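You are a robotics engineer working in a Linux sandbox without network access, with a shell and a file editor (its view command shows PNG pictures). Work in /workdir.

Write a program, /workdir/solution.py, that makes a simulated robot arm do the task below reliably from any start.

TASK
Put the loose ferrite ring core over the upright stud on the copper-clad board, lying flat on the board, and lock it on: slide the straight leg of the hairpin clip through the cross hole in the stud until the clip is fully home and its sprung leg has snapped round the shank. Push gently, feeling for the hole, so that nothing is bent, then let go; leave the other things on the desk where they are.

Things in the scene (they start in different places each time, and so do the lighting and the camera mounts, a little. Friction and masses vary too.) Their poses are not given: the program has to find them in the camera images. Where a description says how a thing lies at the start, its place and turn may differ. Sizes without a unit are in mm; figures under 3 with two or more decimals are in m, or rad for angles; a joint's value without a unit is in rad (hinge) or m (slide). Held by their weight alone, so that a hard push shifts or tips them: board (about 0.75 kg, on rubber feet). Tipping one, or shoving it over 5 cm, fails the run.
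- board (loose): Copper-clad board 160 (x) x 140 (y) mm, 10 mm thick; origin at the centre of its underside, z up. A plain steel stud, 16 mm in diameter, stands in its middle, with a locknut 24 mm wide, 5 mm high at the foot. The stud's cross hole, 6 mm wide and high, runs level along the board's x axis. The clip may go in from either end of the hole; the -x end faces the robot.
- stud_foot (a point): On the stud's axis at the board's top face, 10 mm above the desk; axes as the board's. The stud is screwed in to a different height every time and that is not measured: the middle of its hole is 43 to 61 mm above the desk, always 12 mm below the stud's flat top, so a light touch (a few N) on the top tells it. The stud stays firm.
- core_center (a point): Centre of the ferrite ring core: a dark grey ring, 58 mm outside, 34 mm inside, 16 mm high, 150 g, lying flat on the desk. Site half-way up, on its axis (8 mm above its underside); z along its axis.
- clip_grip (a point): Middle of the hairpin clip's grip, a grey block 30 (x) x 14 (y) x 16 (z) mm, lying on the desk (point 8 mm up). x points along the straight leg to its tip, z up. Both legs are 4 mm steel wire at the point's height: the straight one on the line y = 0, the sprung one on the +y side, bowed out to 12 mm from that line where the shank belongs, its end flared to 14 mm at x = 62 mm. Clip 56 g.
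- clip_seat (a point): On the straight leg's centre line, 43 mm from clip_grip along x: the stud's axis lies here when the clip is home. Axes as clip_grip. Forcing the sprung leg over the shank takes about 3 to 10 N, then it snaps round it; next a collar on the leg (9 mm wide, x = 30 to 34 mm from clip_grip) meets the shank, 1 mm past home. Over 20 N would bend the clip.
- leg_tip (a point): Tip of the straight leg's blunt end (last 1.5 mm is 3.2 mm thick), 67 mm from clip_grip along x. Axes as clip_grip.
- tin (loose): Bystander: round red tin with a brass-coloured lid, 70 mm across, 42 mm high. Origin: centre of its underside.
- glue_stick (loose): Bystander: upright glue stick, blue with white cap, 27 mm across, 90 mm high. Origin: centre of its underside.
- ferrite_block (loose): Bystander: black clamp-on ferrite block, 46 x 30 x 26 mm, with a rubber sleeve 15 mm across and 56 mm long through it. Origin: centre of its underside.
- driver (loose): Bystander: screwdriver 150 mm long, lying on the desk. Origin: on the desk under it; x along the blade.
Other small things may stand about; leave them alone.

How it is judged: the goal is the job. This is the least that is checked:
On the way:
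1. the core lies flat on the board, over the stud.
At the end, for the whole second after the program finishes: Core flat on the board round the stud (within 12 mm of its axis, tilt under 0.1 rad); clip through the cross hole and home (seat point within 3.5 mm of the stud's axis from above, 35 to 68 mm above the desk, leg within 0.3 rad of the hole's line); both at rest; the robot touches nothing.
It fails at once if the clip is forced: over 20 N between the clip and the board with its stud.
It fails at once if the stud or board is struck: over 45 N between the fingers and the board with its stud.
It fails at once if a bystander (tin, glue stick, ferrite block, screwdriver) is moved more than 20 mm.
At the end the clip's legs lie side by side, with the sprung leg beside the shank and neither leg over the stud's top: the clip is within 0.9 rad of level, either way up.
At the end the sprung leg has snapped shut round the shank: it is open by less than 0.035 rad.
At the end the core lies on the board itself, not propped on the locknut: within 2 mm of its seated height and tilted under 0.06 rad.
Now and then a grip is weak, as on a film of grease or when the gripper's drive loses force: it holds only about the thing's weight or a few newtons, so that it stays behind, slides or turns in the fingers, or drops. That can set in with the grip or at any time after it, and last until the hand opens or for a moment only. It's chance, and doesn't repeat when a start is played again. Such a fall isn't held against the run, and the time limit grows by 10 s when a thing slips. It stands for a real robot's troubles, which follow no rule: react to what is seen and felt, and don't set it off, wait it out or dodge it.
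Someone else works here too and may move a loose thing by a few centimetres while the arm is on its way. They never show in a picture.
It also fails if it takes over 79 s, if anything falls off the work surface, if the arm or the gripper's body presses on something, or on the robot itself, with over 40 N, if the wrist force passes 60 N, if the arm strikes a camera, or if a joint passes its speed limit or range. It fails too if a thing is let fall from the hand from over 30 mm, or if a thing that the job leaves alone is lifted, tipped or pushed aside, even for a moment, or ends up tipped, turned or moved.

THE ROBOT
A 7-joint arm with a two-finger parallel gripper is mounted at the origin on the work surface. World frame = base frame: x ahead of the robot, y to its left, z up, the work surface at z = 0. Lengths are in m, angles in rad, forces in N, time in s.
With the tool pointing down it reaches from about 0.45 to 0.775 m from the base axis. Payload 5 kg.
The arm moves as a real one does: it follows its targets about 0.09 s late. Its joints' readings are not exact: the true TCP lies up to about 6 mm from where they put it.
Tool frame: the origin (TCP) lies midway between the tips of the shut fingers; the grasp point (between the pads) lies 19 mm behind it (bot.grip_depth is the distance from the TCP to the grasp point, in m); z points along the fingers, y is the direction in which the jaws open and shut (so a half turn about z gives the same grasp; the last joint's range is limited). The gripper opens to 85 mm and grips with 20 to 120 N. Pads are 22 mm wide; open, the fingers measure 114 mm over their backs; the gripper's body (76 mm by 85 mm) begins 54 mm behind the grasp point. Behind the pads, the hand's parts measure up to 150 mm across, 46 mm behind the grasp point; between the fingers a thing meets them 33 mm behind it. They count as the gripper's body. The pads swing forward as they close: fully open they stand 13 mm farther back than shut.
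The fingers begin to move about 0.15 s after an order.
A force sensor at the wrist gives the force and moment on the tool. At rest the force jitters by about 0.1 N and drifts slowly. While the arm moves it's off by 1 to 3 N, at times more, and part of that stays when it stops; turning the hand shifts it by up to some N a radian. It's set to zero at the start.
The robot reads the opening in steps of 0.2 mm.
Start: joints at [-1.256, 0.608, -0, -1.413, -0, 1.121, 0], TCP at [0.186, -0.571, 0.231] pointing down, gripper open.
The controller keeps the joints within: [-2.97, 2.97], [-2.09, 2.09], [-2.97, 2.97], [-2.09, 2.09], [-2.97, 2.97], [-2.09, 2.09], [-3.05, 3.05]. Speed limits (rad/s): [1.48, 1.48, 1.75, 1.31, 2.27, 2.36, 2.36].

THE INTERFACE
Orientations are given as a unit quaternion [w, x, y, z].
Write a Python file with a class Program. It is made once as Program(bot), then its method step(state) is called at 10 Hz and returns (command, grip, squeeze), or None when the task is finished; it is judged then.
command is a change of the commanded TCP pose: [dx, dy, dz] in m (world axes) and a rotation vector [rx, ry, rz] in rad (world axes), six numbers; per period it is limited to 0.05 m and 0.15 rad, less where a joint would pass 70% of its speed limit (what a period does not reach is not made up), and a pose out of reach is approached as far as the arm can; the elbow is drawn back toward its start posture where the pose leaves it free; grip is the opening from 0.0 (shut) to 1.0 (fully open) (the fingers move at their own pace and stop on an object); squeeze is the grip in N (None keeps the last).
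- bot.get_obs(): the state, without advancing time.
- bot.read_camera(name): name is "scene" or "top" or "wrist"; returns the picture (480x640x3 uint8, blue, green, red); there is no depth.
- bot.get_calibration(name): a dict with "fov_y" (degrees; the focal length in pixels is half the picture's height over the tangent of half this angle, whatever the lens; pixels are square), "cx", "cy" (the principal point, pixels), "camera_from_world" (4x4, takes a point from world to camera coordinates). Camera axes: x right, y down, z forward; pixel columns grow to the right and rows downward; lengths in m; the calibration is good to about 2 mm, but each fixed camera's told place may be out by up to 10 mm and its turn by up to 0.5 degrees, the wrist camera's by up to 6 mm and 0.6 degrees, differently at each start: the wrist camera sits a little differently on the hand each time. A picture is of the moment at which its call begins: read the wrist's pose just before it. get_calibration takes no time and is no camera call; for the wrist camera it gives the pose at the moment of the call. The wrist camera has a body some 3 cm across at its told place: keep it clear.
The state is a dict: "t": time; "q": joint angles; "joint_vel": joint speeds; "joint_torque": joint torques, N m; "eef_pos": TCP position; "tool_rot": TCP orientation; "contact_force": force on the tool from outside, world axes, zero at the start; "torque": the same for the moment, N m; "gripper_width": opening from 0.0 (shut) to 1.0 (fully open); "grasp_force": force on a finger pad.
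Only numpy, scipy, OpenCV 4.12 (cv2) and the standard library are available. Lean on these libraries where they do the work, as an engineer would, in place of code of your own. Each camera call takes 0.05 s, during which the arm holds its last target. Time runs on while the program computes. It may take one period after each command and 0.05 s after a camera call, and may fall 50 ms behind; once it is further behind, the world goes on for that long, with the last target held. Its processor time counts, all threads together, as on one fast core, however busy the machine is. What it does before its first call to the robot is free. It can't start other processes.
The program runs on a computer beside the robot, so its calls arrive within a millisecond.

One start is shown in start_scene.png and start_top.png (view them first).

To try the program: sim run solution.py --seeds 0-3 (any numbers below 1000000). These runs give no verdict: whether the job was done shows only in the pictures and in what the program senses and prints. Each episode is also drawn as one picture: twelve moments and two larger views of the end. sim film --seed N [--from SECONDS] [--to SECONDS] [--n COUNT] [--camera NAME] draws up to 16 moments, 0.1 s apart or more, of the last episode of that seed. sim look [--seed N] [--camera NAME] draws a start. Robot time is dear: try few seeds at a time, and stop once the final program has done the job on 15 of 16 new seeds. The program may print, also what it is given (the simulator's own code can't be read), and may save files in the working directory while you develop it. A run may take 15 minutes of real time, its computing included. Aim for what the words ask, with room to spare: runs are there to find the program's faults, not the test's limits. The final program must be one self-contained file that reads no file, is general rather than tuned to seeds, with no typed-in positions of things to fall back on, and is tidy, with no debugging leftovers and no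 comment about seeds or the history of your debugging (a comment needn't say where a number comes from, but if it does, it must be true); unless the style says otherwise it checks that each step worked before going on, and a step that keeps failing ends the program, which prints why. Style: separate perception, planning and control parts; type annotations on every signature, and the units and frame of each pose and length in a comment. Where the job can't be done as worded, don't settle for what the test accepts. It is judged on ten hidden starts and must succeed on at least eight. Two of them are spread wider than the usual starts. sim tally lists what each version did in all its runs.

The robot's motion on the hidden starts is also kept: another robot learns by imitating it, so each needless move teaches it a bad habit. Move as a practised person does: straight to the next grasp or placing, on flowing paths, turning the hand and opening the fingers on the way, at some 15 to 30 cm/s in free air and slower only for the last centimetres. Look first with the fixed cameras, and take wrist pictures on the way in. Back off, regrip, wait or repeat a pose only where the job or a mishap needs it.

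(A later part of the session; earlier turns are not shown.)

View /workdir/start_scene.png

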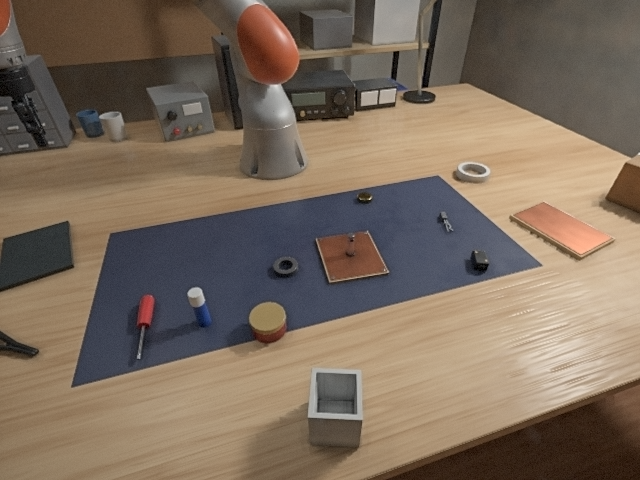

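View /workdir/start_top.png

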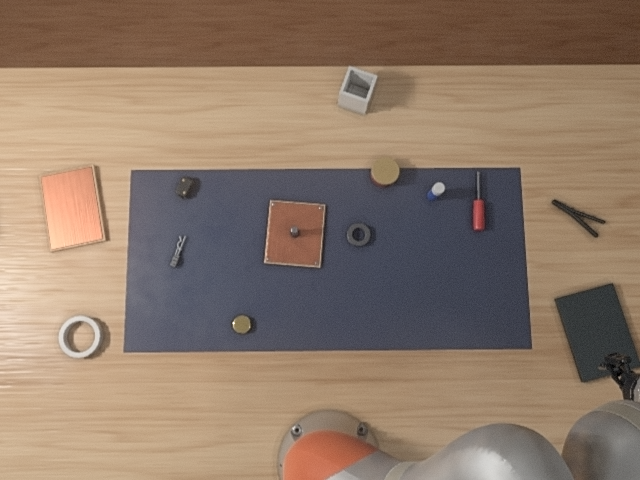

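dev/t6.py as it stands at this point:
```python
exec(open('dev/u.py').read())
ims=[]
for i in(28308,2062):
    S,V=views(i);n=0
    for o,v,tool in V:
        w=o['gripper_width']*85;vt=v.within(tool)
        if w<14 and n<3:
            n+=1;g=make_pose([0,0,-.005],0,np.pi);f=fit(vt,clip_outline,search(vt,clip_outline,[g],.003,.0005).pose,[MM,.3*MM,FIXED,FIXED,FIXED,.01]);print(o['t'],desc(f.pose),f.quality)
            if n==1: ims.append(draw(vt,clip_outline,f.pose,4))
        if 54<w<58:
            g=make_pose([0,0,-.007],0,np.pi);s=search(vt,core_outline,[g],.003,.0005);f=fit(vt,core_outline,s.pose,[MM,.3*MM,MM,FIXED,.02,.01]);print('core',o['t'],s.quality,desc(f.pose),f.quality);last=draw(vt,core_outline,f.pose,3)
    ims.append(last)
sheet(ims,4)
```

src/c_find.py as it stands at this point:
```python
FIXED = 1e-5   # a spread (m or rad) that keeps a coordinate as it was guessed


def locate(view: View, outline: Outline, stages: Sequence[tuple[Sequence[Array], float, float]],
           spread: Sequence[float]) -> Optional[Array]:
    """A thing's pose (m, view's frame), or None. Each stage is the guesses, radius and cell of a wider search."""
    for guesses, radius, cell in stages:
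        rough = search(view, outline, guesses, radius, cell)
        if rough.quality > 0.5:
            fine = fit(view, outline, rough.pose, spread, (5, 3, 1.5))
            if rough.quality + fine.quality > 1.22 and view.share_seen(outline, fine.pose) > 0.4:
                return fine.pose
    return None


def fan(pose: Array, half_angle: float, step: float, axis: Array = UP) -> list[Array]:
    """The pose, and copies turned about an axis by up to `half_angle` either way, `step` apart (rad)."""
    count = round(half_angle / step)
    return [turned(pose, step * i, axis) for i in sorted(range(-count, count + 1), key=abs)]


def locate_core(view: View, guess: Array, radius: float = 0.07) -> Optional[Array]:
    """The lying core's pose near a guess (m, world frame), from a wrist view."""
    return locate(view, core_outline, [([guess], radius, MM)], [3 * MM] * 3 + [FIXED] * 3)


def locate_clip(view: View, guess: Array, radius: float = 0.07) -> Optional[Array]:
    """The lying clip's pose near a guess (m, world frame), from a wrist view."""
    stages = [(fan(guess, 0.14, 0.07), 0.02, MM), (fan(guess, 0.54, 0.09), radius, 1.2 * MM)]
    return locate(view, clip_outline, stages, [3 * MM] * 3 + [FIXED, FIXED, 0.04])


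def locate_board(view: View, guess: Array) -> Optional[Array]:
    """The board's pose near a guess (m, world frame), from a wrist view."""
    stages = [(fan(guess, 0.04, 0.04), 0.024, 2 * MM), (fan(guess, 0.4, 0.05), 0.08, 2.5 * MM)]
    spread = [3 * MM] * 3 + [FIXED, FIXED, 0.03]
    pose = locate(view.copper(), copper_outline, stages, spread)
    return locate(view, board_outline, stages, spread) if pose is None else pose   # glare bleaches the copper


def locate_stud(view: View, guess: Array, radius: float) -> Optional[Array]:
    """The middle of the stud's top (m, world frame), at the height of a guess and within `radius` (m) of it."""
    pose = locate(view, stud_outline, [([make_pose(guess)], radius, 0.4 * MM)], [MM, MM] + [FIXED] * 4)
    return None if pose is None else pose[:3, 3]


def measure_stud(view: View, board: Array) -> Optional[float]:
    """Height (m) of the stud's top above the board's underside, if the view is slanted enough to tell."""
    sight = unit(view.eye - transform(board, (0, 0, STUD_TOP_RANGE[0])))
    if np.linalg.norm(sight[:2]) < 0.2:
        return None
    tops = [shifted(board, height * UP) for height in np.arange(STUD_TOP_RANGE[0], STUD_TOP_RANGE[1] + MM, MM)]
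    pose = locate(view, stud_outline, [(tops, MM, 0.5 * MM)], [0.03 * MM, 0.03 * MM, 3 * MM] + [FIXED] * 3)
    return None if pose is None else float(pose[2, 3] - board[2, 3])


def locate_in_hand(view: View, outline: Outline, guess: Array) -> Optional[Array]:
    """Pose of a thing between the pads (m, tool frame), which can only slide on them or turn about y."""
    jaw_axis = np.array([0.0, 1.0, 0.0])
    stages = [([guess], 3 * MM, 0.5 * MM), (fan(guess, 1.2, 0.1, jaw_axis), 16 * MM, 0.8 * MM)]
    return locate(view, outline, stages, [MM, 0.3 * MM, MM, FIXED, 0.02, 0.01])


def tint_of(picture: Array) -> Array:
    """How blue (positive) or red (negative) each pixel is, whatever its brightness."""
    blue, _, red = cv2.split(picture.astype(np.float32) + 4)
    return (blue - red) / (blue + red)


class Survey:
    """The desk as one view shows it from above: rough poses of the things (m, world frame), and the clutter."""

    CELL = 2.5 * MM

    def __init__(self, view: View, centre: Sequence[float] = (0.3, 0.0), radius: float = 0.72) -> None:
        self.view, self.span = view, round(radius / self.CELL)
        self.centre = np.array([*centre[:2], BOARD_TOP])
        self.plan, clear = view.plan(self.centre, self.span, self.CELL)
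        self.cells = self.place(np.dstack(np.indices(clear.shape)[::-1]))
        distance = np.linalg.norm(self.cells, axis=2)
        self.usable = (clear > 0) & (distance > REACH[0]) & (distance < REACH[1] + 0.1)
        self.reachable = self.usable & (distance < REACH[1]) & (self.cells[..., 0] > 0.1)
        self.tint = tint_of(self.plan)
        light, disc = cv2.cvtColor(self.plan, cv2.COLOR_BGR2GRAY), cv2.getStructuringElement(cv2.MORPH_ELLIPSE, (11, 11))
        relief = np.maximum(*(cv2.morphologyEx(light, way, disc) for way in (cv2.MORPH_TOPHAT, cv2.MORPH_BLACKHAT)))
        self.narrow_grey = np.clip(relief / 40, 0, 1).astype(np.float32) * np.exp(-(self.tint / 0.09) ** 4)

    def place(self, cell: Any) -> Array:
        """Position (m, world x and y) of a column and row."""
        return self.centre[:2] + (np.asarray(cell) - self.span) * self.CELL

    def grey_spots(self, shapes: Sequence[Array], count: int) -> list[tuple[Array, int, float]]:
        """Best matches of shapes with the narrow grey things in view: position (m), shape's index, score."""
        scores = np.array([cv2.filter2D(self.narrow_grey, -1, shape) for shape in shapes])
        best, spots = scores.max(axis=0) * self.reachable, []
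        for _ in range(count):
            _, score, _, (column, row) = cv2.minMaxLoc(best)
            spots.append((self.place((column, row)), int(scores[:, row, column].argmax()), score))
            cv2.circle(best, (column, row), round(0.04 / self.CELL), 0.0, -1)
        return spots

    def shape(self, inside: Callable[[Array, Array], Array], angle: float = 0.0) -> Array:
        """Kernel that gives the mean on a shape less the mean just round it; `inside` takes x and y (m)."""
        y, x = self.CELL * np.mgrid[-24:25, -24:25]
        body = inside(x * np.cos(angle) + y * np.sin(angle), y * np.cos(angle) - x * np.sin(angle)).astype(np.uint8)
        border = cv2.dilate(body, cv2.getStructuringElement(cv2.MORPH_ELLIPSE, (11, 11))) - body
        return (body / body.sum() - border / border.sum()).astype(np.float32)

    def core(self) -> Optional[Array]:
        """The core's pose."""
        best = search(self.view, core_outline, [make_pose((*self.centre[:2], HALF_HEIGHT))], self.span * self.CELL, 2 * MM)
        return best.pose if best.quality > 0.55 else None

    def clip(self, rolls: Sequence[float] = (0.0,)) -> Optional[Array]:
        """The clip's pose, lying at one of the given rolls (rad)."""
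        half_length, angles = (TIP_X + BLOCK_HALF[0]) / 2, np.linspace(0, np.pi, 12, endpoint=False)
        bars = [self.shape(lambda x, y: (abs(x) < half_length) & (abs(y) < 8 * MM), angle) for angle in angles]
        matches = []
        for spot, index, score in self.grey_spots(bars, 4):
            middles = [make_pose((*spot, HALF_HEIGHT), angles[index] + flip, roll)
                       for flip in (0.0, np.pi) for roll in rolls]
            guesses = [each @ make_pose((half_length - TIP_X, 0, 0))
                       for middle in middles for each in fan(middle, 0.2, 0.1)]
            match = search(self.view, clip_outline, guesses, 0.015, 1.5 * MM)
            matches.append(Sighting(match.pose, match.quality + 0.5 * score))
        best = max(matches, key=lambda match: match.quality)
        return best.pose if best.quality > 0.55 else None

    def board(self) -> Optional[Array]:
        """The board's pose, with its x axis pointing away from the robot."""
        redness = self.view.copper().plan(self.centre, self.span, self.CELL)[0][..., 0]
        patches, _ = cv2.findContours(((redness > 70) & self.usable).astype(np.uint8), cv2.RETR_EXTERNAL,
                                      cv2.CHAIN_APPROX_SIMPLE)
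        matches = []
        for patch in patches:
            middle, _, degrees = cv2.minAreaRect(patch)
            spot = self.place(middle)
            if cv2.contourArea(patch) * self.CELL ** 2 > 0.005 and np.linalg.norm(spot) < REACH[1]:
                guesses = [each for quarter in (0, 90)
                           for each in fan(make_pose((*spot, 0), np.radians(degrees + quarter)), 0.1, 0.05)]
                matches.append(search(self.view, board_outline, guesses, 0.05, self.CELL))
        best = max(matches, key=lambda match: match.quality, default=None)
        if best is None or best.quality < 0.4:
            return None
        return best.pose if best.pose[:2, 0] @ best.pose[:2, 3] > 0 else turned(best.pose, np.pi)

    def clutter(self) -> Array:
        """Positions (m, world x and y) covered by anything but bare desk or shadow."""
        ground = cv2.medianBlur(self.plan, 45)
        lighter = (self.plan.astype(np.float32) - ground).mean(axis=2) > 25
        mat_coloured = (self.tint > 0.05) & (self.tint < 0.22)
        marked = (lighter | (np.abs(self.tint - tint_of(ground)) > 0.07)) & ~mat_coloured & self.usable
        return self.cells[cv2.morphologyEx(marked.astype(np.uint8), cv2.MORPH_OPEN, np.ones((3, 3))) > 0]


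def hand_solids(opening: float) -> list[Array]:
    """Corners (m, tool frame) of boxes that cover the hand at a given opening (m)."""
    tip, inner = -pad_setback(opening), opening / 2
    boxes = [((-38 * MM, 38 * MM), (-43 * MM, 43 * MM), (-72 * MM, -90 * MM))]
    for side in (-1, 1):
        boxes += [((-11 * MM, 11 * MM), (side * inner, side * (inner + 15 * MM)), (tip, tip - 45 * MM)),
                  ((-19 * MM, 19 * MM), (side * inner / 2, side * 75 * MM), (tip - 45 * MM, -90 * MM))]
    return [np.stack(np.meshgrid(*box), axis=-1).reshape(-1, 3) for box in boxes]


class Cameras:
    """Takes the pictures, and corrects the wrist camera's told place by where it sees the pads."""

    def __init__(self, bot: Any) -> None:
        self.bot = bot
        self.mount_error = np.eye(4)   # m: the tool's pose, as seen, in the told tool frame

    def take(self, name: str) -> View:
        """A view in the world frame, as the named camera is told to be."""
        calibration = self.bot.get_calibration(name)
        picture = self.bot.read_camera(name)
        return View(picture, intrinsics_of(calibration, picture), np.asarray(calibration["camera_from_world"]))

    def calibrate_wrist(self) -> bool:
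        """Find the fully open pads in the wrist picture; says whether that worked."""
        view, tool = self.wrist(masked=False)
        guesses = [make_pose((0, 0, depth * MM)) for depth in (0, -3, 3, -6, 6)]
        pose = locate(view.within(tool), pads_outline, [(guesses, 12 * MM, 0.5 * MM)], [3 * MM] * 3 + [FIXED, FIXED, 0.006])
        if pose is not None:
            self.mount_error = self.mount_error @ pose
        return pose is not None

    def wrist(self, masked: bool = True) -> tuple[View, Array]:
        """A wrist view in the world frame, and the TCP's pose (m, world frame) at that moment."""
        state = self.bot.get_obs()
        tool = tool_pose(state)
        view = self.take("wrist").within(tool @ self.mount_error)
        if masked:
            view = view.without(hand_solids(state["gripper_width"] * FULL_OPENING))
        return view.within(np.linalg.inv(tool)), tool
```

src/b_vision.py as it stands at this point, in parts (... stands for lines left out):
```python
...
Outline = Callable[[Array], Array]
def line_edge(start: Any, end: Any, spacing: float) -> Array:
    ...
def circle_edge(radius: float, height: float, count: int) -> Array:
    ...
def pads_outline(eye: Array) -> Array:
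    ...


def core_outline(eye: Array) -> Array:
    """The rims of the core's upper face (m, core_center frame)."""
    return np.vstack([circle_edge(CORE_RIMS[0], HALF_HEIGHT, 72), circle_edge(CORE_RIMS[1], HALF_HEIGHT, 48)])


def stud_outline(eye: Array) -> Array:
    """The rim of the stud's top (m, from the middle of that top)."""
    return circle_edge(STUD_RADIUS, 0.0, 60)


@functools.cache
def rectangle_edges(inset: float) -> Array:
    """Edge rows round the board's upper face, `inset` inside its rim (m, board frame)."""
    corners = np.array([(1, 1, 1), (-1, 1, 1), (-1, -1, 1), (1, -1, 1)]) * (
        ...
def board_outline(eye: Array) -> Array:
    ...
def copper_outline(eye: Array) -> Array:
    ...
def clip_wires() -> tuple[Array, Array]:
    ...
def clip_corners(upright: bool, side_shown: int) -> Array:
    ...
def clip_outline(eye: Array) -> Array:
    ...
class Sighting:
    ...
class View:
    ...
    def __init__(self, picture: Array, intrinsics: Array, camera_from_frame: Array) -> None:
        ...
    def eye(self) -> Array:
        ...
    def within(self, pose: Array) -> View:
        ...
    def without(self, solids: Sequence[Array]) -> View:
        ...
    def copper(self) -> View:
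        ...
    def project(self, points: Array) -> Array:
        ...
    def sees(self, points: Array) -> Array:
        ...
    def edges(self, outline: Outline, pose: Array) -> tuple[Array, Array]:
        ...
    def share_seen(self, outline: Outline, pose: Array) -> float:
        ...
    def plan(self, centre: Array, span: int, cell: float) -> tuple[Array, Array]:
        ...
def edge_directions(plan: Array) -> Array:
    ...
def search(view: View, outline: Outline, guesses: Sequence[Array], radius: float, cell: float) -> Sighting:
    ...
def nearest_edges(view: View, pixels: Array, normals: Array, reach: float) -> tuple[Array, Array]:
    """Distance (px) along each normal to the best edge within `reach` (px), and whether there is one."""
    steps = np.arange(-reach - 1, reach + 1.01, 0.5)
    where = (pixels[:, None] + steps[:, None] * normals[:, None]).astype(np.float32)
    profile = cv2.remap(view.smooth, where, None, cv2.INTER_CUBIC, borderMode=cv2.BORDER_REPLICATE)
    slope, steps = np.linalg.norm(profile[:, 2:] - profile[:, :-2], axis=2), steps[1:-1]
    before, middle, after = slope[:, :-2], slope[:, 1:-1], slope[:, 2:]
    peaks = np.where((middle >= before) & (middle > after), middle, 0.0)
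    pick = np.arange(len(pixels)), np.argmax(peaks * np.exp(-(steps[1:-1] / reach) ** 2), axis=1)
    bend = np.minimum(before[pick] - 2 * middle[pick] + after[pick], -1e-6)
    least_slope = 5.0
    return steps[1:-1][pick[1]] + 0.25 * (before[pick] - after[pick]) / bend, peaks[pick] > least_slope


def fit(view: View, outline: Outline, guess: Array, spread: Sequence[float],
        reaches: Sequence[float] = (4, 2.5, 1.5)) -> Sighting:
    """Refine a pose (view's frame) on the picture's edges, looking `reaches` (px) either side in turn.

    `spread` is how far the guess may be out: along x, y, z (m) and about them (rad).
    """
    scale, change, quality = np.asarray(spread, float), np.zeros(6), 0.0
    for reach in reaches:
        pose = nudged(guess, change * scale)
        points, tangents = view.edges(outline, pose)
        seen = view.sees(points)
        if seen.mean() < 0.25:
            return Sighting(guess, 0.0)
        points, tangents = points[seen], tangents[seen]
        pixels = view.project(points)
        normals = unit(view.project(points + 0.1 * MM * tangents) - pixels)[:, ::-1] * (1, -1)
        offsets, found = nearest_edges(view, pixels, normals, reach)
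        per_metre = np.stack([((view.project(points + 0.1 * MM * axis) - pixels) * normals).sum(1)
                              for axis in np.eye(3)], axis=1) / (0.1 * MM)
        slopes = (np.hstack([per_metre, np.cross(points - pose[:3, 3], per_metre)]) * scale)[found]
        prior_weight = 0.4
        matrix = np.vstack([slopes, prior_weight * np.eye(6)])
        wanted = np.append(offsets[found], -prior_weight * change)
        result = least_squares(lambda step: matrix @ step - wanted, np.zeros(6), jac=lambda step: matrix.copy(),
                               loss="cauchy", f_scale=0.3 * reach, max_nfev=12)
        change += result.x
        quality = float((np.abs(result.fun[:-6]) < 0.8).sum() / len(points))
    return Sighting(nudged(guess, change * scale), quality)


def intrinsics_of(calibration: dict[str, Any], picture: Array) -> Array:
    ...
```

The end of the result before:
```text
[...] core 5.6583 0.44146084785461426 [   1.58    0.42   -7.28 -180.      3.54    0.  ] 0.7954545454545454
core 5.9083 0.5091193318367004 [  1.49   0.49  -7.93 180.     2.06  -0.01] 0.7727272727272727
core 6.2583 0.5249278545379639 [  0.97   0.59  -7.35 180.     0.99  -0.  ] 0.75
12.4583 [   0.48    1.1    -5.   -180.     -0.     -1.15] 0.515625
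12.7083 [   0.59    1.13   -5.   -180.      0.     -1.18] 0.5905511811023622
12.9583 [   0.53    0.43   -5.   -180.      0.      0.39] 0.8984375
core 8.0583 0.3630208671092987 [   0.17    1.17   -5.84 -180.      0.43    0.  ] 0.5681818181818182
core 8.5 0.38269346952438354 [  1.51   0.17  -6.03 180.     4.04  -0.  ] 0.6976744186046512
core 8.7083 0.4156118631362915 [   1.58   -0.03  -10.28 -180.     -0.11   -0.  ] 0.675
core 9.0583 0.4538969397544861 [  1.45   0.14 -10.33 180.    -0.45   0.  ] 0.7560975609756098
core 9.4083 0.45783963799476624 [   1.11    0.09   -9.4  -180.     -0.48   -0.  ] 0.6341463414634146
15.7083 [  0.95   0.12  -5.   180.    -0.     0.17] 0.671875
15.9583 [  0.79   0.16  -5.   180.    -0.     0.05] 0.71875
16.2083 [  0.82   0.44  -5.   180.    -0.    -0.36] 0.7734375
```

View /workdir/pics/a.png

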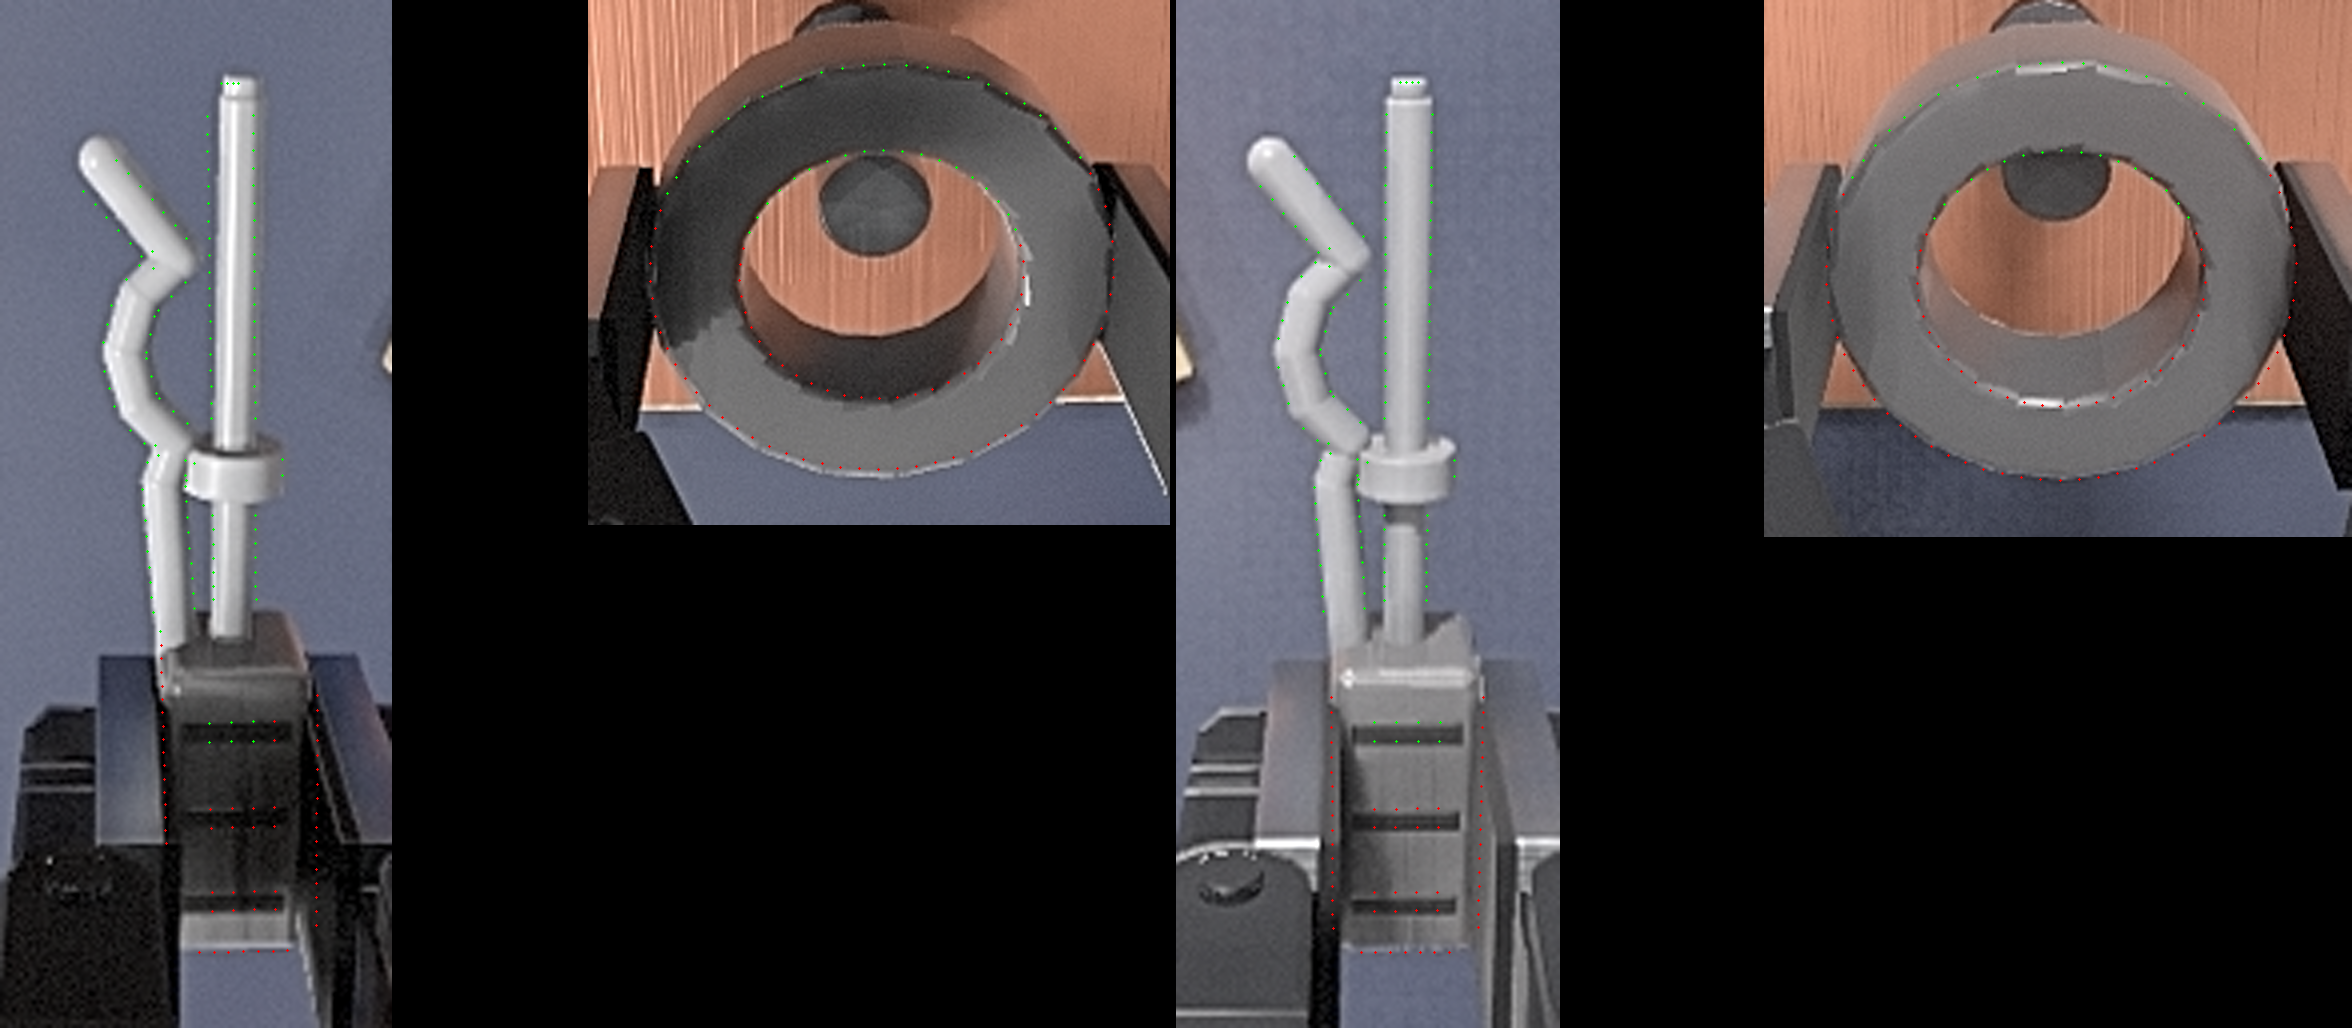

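```bash
cd /workdir; python3 - <<'E'
s=open('src/c_find.py').read()
a=s.index('def hand_solids');b=s.index('class Cameras')
s=s[:a]+'''def hand_solids(opening: float) -> list[Array]:
    """Corners (m, tool frame) of convex solids that cover the hand's parts in view, at a given opening (m)."""
    tip, inner = -pad_setback(opening), opening / 2
    knuckle, palm = tip - 42 * MM, -72 * MM
    finger = [(11 * MM, y, z) for y in (inner, inner + 14 * MM) for z in (tip, knuckle)]
    linkage = [(14 * MM, inner, knuckle), (14 * MM, inner + 40 * MM, knuckle),
               (19 * MM, 7 * MM, palm - 18 * MM), (19 * MM, 75 * MM, palm - 18 * MM)]
    body = [(11 * MM, y, z) for y in (0.0, 43 * MM) for z in (palm, palm - 18 * MM)]
    return [np.vstack([np.multiply(corners, (x, side, 1)) for x in (1, -1)])
            for corners in (finger, linkage, body) for side in (1, -1)]


'''+s[b:]
s=s.replace("""            fine = fit(view, outline, rough.pose, spread, (5, 3, 1.5))
""","""            cell_pixels = cell * view.intrinsics[0, 0] / np.linalg.norm(view.eye - rough.pose[:3, 3])
            fine = fit(view, outline, rough.pose, spread, (max(2.0, 1.8 * cell_pixels), 2.0, 1.5))
            DBG.append((round(rough.quality,2),round(fine.quality,2)))
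""")
s='DBG=[]\n'+s
open('src/c_find.py','w').write(s)
s=open('src/b_vision.py').read()
s=s.replace("np.argmax(peaks * np.exp","np.argmax(np.sqrt(peaks) * np.exp")
a=s.index('    """The rims of the core');b=s.index('\n\n\ndef stud_outline')
s=s[:a]+'''    """The rims of the core's upper face, and its lower rims where its walls show (m, core_center frame)."""
    edges = []
    for radius, count, outward in ((CORE_RIMS[0], 72, 1), (CORE_RIMS[1], 48, -1)):
        lower = circle_edge(radius, -HALF_HEIGHT, count)
        facing = outward * (unit(lower[:, :2]) * unit(eye - lower[:, :3])[:, :2]).sum(axis=1)
        edges += [circle_edge(radius, HALF_HEIGHT, count), lower[facing > 0.15]]
    return np.vstack(edges)'''+s[b:]
s=s.replace("""spread: Sequence[float],
        reaches: Sequence[float] = (4, 2.5, 1.5))""","""spread: Sequence[float], reaches: Sequence[float])""")
open('src/b_vision.py','w').write(s)
E
cat > dev/t6.py <<'E'
exec(open('dev/u.py').read())
ims=[]
def L(f,*a):
    DBG.clear();r=f(*a);return r,('None' if r is None else str(desc(r)))+str(DBG)
for i in(28308,2062):
    S,V=views(i);n=0;B=S[-1][3]
    for k,(o,v,tool) in enumerate(V):
        w=o['gripper_width']*85;vt=v.within(tool);t='%.2f'%o['t']
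        if w<14:
            n+=1;g=make_pose([0,0,-.005],0,np.pi)
            a,sa=L(locate,vt,clip_outline,[(fan(g,.016,.008),.003,.0004)],[MM,.3*MM,FIXED,FIXED,FIXED,.01])
            b,sb=L(locate,vt,clip_outline,[([a if a is not None else g],.001,.0004)],[MM,.3*MM,MM,FIXED,.02,.01]);print(t,'clip',sa,'tip',None if a is None else transform(a,(TIP_X,0,0))*1e3,sb)
            if n==1: ims.append(draw(vt,clip_outline,a if a is not None else g,4))
        elif 54<w<58:
            g=make_pose([0,0,-.007],0,np.pi)@np.eye(4);a,sa=L(locate,vt,core_outline,[([g],.003,.0005)],[MM,.3*MM,MM,FIXED,.02,FIXED]);print(t,'held core',sa);last=draw(vt,core_outline,a if a is not None else g,3)
        elif k<4: print(t,'core',L(locate_core,v,make_pose([*V[3][2][:2,3],.008]))[1])
        elif w>70:
            print(t,'on board',L(locate_core,v,shifted(B,UP*.018),.015)[1],desc(B));im=v.picture.copy();im[v.clear==0]//=2;im[...,2][v.clear==0]+=60;ims.append(im)
        if k>3: print('        board',L(locate_board,v,B)[1])
    ims.append(last)
sheet(ims,3)
E
python3 dev/t6.py
```

View /workdir/pics/a.png

```text
2.16 core [ 537.2  -207.69    9.56    0.      0.      0.  ][(0.7, 0.88)]
2.51 core [ 536.62 -208.35    8.38    0.      0.      0.  ][(0.67, 0.79)]
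2.76 core [ 536.4  -209.19    8.2     0.     -0.      0.  ][(0.68, 0.86)]
3.01 core [ 536.63 -209.72    8.72   -0.      0.     -0.  ][(0.67, 0.79)]
5.06 held core None[(0.53, 0.62)]
        board [572.5   47.35   2.07   0.     0.   -25.12][(0.67, 0.89)]
5.41 held core None[(0.55, 0.64)]
        board [571.05  44.34   0.24   0.     0.   -25.02][(0.68, 0.74)]
5.66 held core [  -0.04   -0.54   -7.8  -180.      0.1    -0.  ][(0.58, 0.65)]
        board [572.13  43.89   3.55   0.     0.   -25.33][(0.75, 0.73)]
5.91 held core [  -0.13   -0.54   -7.65 -180.     -0.27   -0.  ][(0.6, 0.63)]
        board [571.68  43.7    2.64   0.     0.   -25.41][(0.75, 0.87)]
6.26 held core [  0.07   0.14  -7.36 180.    -0.25  -0.  ][(0.59, 0.7)]
        board [571.37  42.4   -0.08   0.     0.   -25.1 ][(0.72, 0.67)]
8.31 on board None[(0.52, 0.6)] [570.69  42.37   0.07   0.     0.   -25.79]
        board [571.72  43.39   2.66   0.     0.   -25.22][(0.87, 0.87)]
        board [571.09  43.19   0.35   0.     0.   -25.  ][(0.9, 0.99)]
        board [571.38  42.85   0.16   0.     0.   -24.86][(0.93, 1.0)]
        board None[]
        board None[]
12.46 clip [ -0.24   0.03  -5.   180.    -0.    -0.41][(0.67, 0.7)] tip [66.76 -0.45 -5.  ] [  0.96  -0.02  -6.72 179.99   1.45  -0.61][(0.65, 0.84)]
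        board [571.    43.27  -0.2    0.     0.   -25.09][(0.91, 1.0)]
12.71 clip [  -0.26    0.05   -5.   -180.     -0.     -0.42][(0.63, 0.68)] tip [66.73 -0.44 -5.  ] [  0.87   0.03  -6.67 179.99   0.99  -0.7 ][(0.65, 0.84)]
        board [570.99  43.4   -0.07   0.     0.   -25.02][(0.85, 0.91)]
12.96 clip [ -0.19   0.01  -5.   180.    -0.    -0.35][(0.69, 0.8)] tip [66.81 -0.4  -5.  ] [  0.82  -0.01  -6.58 179.99   1.14  -0.58][(0.7, 0.93)]
        board [571.14  43.49   0.32   0.     0.   -24.95][(0.82, 0.94)]
13.31 clip [ -0.19  -0.03  -5.   180.    -0.    -0.32][(0.67, 0.71)] tip [66.81 -0.4  -5.  ] [   0.49   -0.1    -6.5  -180.     -0.02   -0.4 ][(0.66, 0.8)]
        board [571.27  43.7    1.2    0.     0.   -24.96][(0.84, 0.87)]
16.66 clip [ -0.25   0.01  -5.   180.    -0.    -0.39][(0.7, 0.7)] tip [66.75 -0.45 -5.  ] [  0.62  -0.03  -6.58 180.     0.35  -0.52][(0.68, 0.83)]
        board [571.3   43.3    1.45   0.     0.   -24.79][(0.84, 0.85)]
17.91 clip [ -0.22  -0.01  -5.   180.    -0.    -0.36][(0.69, 0.76)] tip [66.78 -0.42 -5.  ] [  0.6   -0.03  -6.61 180.     0.11  -0.49][(0.67, 0.86)]
        board [571.72  43.18   1.75   0.     0.   -24.88][(0.84, 0.83)]
19.16 clip [ -0.19   0.02  -5.   180.    -0.    -0.4 ][(0.67, 0.73)] tip [66.81 -0.45 -5.  ] [   0.25    0.03   -6.15 -180.     -0.4    -0.52][(0.68, 0.79)]
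        board [571.29  43.15   1.29   0.     0.   -24.68][(0.78, 0.8)]
20.41 clip [  -0.28    0.13   -5.   -180.      0.     -0.61][(0.63, 0.74)] tip [66.72 -0.59 -5.  ] [  0.83   0.1   -7.   180.     0.29  -0.83][(0.62, 0.8)]
        board [571.29  43.26   1.74   0.     0.   -24.88][(0.85, 0.73)]
21.66 clip None[(0.56, 0.62)] tip None None[(0.56, 0.61)]
        board [571.4   43.24   2.02   0.     0.   -24.99][(0.84, 0.76)]
22.91 clip None[] tip None None[]
        board [571.84  40.9    1.88   0.     0.   -24.96][(0.65, 0.76)]
24.16 clip None[] tip None None[]
        board [572.94  40.01   2.15   0.     0.   -25.21][(0.85, 0.77)]
25.41 clip [ -0.25  -0.05  -5.   180.    -0.    -0.39][(0.58, 0.77)] tip [66.75 -0.51 -5.  ] [  0.95  -0.01  -6.83 179.99   1.28  -0.72][(0.58, 0.86)]
        board [572.95  39.95   2.04   0.     0.   -25.1 ][(0.84, 0.76)]
25.56 clip [ -0.28  -0.06  -5.   180.    -0.    -0.4 ][(0.58, 0.77)] tip [66.72 -0.53 -5.  ] [  0.9   -0.06  -6.98 179.99   0.71  -0.66][(0.59, 0.83)]
        board [572.98  40.07   2.12   0.     0.   -25.15][(0.84, 0.78)]
        board [572.66  40.28   1.75   0.     0.   -25.06][(0.84, 0.82)]
        board [572.69  40.31   1.84   0.     0.   -25.14][(0.84, 0.8)]
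4.96 core [469.83 427.76   8.56   0.     0.     0.  ][(0.7, 0.8)]
5.31 core [469.45 427.15   7.41  -0.     0.    -0.  ][(0.69, 0.85)]
5.56 core [469.73 426.26   7.15   0.     0.     0.  ][(0.65, 0.73)]
5.81 core [469.91 426.02   7.26  -0.     0.     0.  ][(0.67, 0.73)]
8.06 held core None[(0.5, 0.66)]
        board [561.05 103.86  -0.     0.     0.    22.57][(0.76, 0.93)]
8.50 held core None[]
        board [558.96 103.19  -0.09   0.     0.    22.62][(0.75, 0.82)]
8.71 held core None[(0.53, 0.68)]
        board [559.23 103.22  -0.18  -0.     0.    22.59][(0.76, 0.86)]
9.06 held core [   0.25    0.34   -7.79 -180.     -0.94    0.  ][(0.53, 0.71)]
        board [559.68 104.04   0.48   0.     0.    22.47][(0.83, 0.87)]
9.41 held core [   0.29    0.17   -7.92 -180.     -1.3     0.  ][(0.55, 0.72)]
        board [560.33 104.19   0.68   0.     0.    22.46][(0.73, 0.81)]
11.46 on board None[(0.54, 0.66)] [560.69 103.69  -0.15   0.     0.    22.48]
        board [560.46 104.21   0.48   0.    -0.    22.43][(0.9, 0.99)]
        board [562.06 104.59   1.51   0.     0.    22.43][(0.91, 0.99)]
        board [563.24 104.37   2.2    0.     0.    22.36][(0.89, 0.99)]
        board [565.68 101.97   0.62   0.     0.    20.06][(0.69, 0.97), (0.69, 0.98), (0.69, 0.53), (0.69, 0.56)]
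        board None[]
15.71 clip [  0.63   0.09  -5.   180.    -0.     0.22][(0.7, 0.7)] tip [67.63  0.35 -5.  ] [  0.86   0.23  -5.94 180.    -1.56   0.06][(0.71, 0.77)]
        board [561.61 104.35   0.98   0.     0.    22.5 ][(0.92, 1.0)]
15.96 clip [  0.56   0.07  -5.   180.    -0.     0.14][(0.71, 0.68)] tip [67.56  0.24 -5.  ] [  0.43   0.07  -4.92 180.    -0.69   0.17][(0.7, 0.71)]
        board [561.06 104.38   0.3   -0.     0.    22.45][(0.85, 0.96)]
16.21 clip [  0.63   0.35  -5.   180.    -0.    -0.28][(0.72, 0.68)] tip [67.63  0.02 -5.  ] [   0.56    0.37   -5.16 -180.     -1.     -0.27][(0.71, 0.67)]
        board [560.76 104.05  -0.02   0.     0.    22.47][(0.87, 0.95)]
16.46 clip [  0.59   0.26  -5.   180.    -0.     0.08][(0.71, 0.62)] tip [67.59  0.36 -5.  ] [  0.53   0.22  -5.   180.    -0.4    0.13][(0.73, 0.64)]
        board [560.67 103.69  -0.15   0.     0.    22.48][(0.81, 0.96)]
17.61 clip [  0.54  -0.02  -5.   180.    -0.     0.46][(0.75, 0.66)] tip [67.54  0.52 -5.  ] [   1.33    0.46   -6.36 -180.      0.35   -0.16][(0.74, 0.75)]
        board [561.16 103.71   0.31   0.     0.    22.49][(0.88, 0.96)]
18.76 clip [  0.68   0.28  -5.   180.    -0.     0.09][(0.77, 0.7)] tip [67.68  0.38 -5.  ] [  1.3    0.51  -6.25 180.     0.17  -0.22][(0.76, 0.79)]
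        board [561.4  103.76   0.39   0.     0.    22.52][(0.89, 0.97)]
20.01 clip [  0.63   0.23  -5.   180.    -0.     0.15][(0.73, 0.7)] tip [67.63  0.41 -5.  ] [   1.23    0.39   -6.12 -180.      0.2    -0.1 ][(0.72, 0.75)]
        board [561.31 103.82   0.47   0.     0.    22.52][(0.9, 0.97)]
21.26 clip [  0.65   0.18  -5.   180.    -0.     0.19][(0.68, 0.68)] tip [67.65  0.4  -5.  ] [  1.27   0.35  -6.23 180.    -0.11  -0.09][(0.67, 0.74)]
        board [561.26 103.87   0.56   0.     0.    22.52][(0.91, 0.97)]
22.51 clip [  0.61   0.36  -5.   180.     0.    -0.13][(0.64, 0.64)] tip [67.61  0.21 -5.  ] [  1.23   0.53  -6.03 180.     0.41  -0.47][(0.63, 0.71)]
        board [561.19 103.9    0.51   0.     0.    22.55][(0.9, 0.97)]
23.76 clip None[] tip None None[]
        board [561.26 103.91   0.6    0.     0.    22.5 ][(0.9, 0.97)]
25.01 clip None[] tip None None[]
        board [562.33 103.31   0.66   0.     0.    22.51][(0.78, 0.97)]
26.26 clip [  0.54   0.15  -5.   180.    -0.     0.23][(0.61, 0.72)] tip [67.54  0.42 -5.  ] [   1.55    0.21   -5.85 -179.99    2.61    0.09][(0.6, 0.79)]
        board [563.25 103.75   0.63   0.     0.    22.5 ][(0.84, 0.84)]
26.41 clip [  0.55   0.15  -5.   180.    -0.     0.26][(0.61, 0.74)] tip [67.55  0.46 -5.  ] [   1.56    0.23   -5.86 -179.99    2.62    0.07][(0.6, 0.79)]
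        board [562.22 103.31   0.7    0.     0.    22.47][(0.84, 0.94)]
        board [561.75 103.38   0.21   0.     0.    22.44][(0.87, 0.99)]
        board [561.71 103.39   0.11   0.     0.    22.43][(0.88, 0.99)]
```

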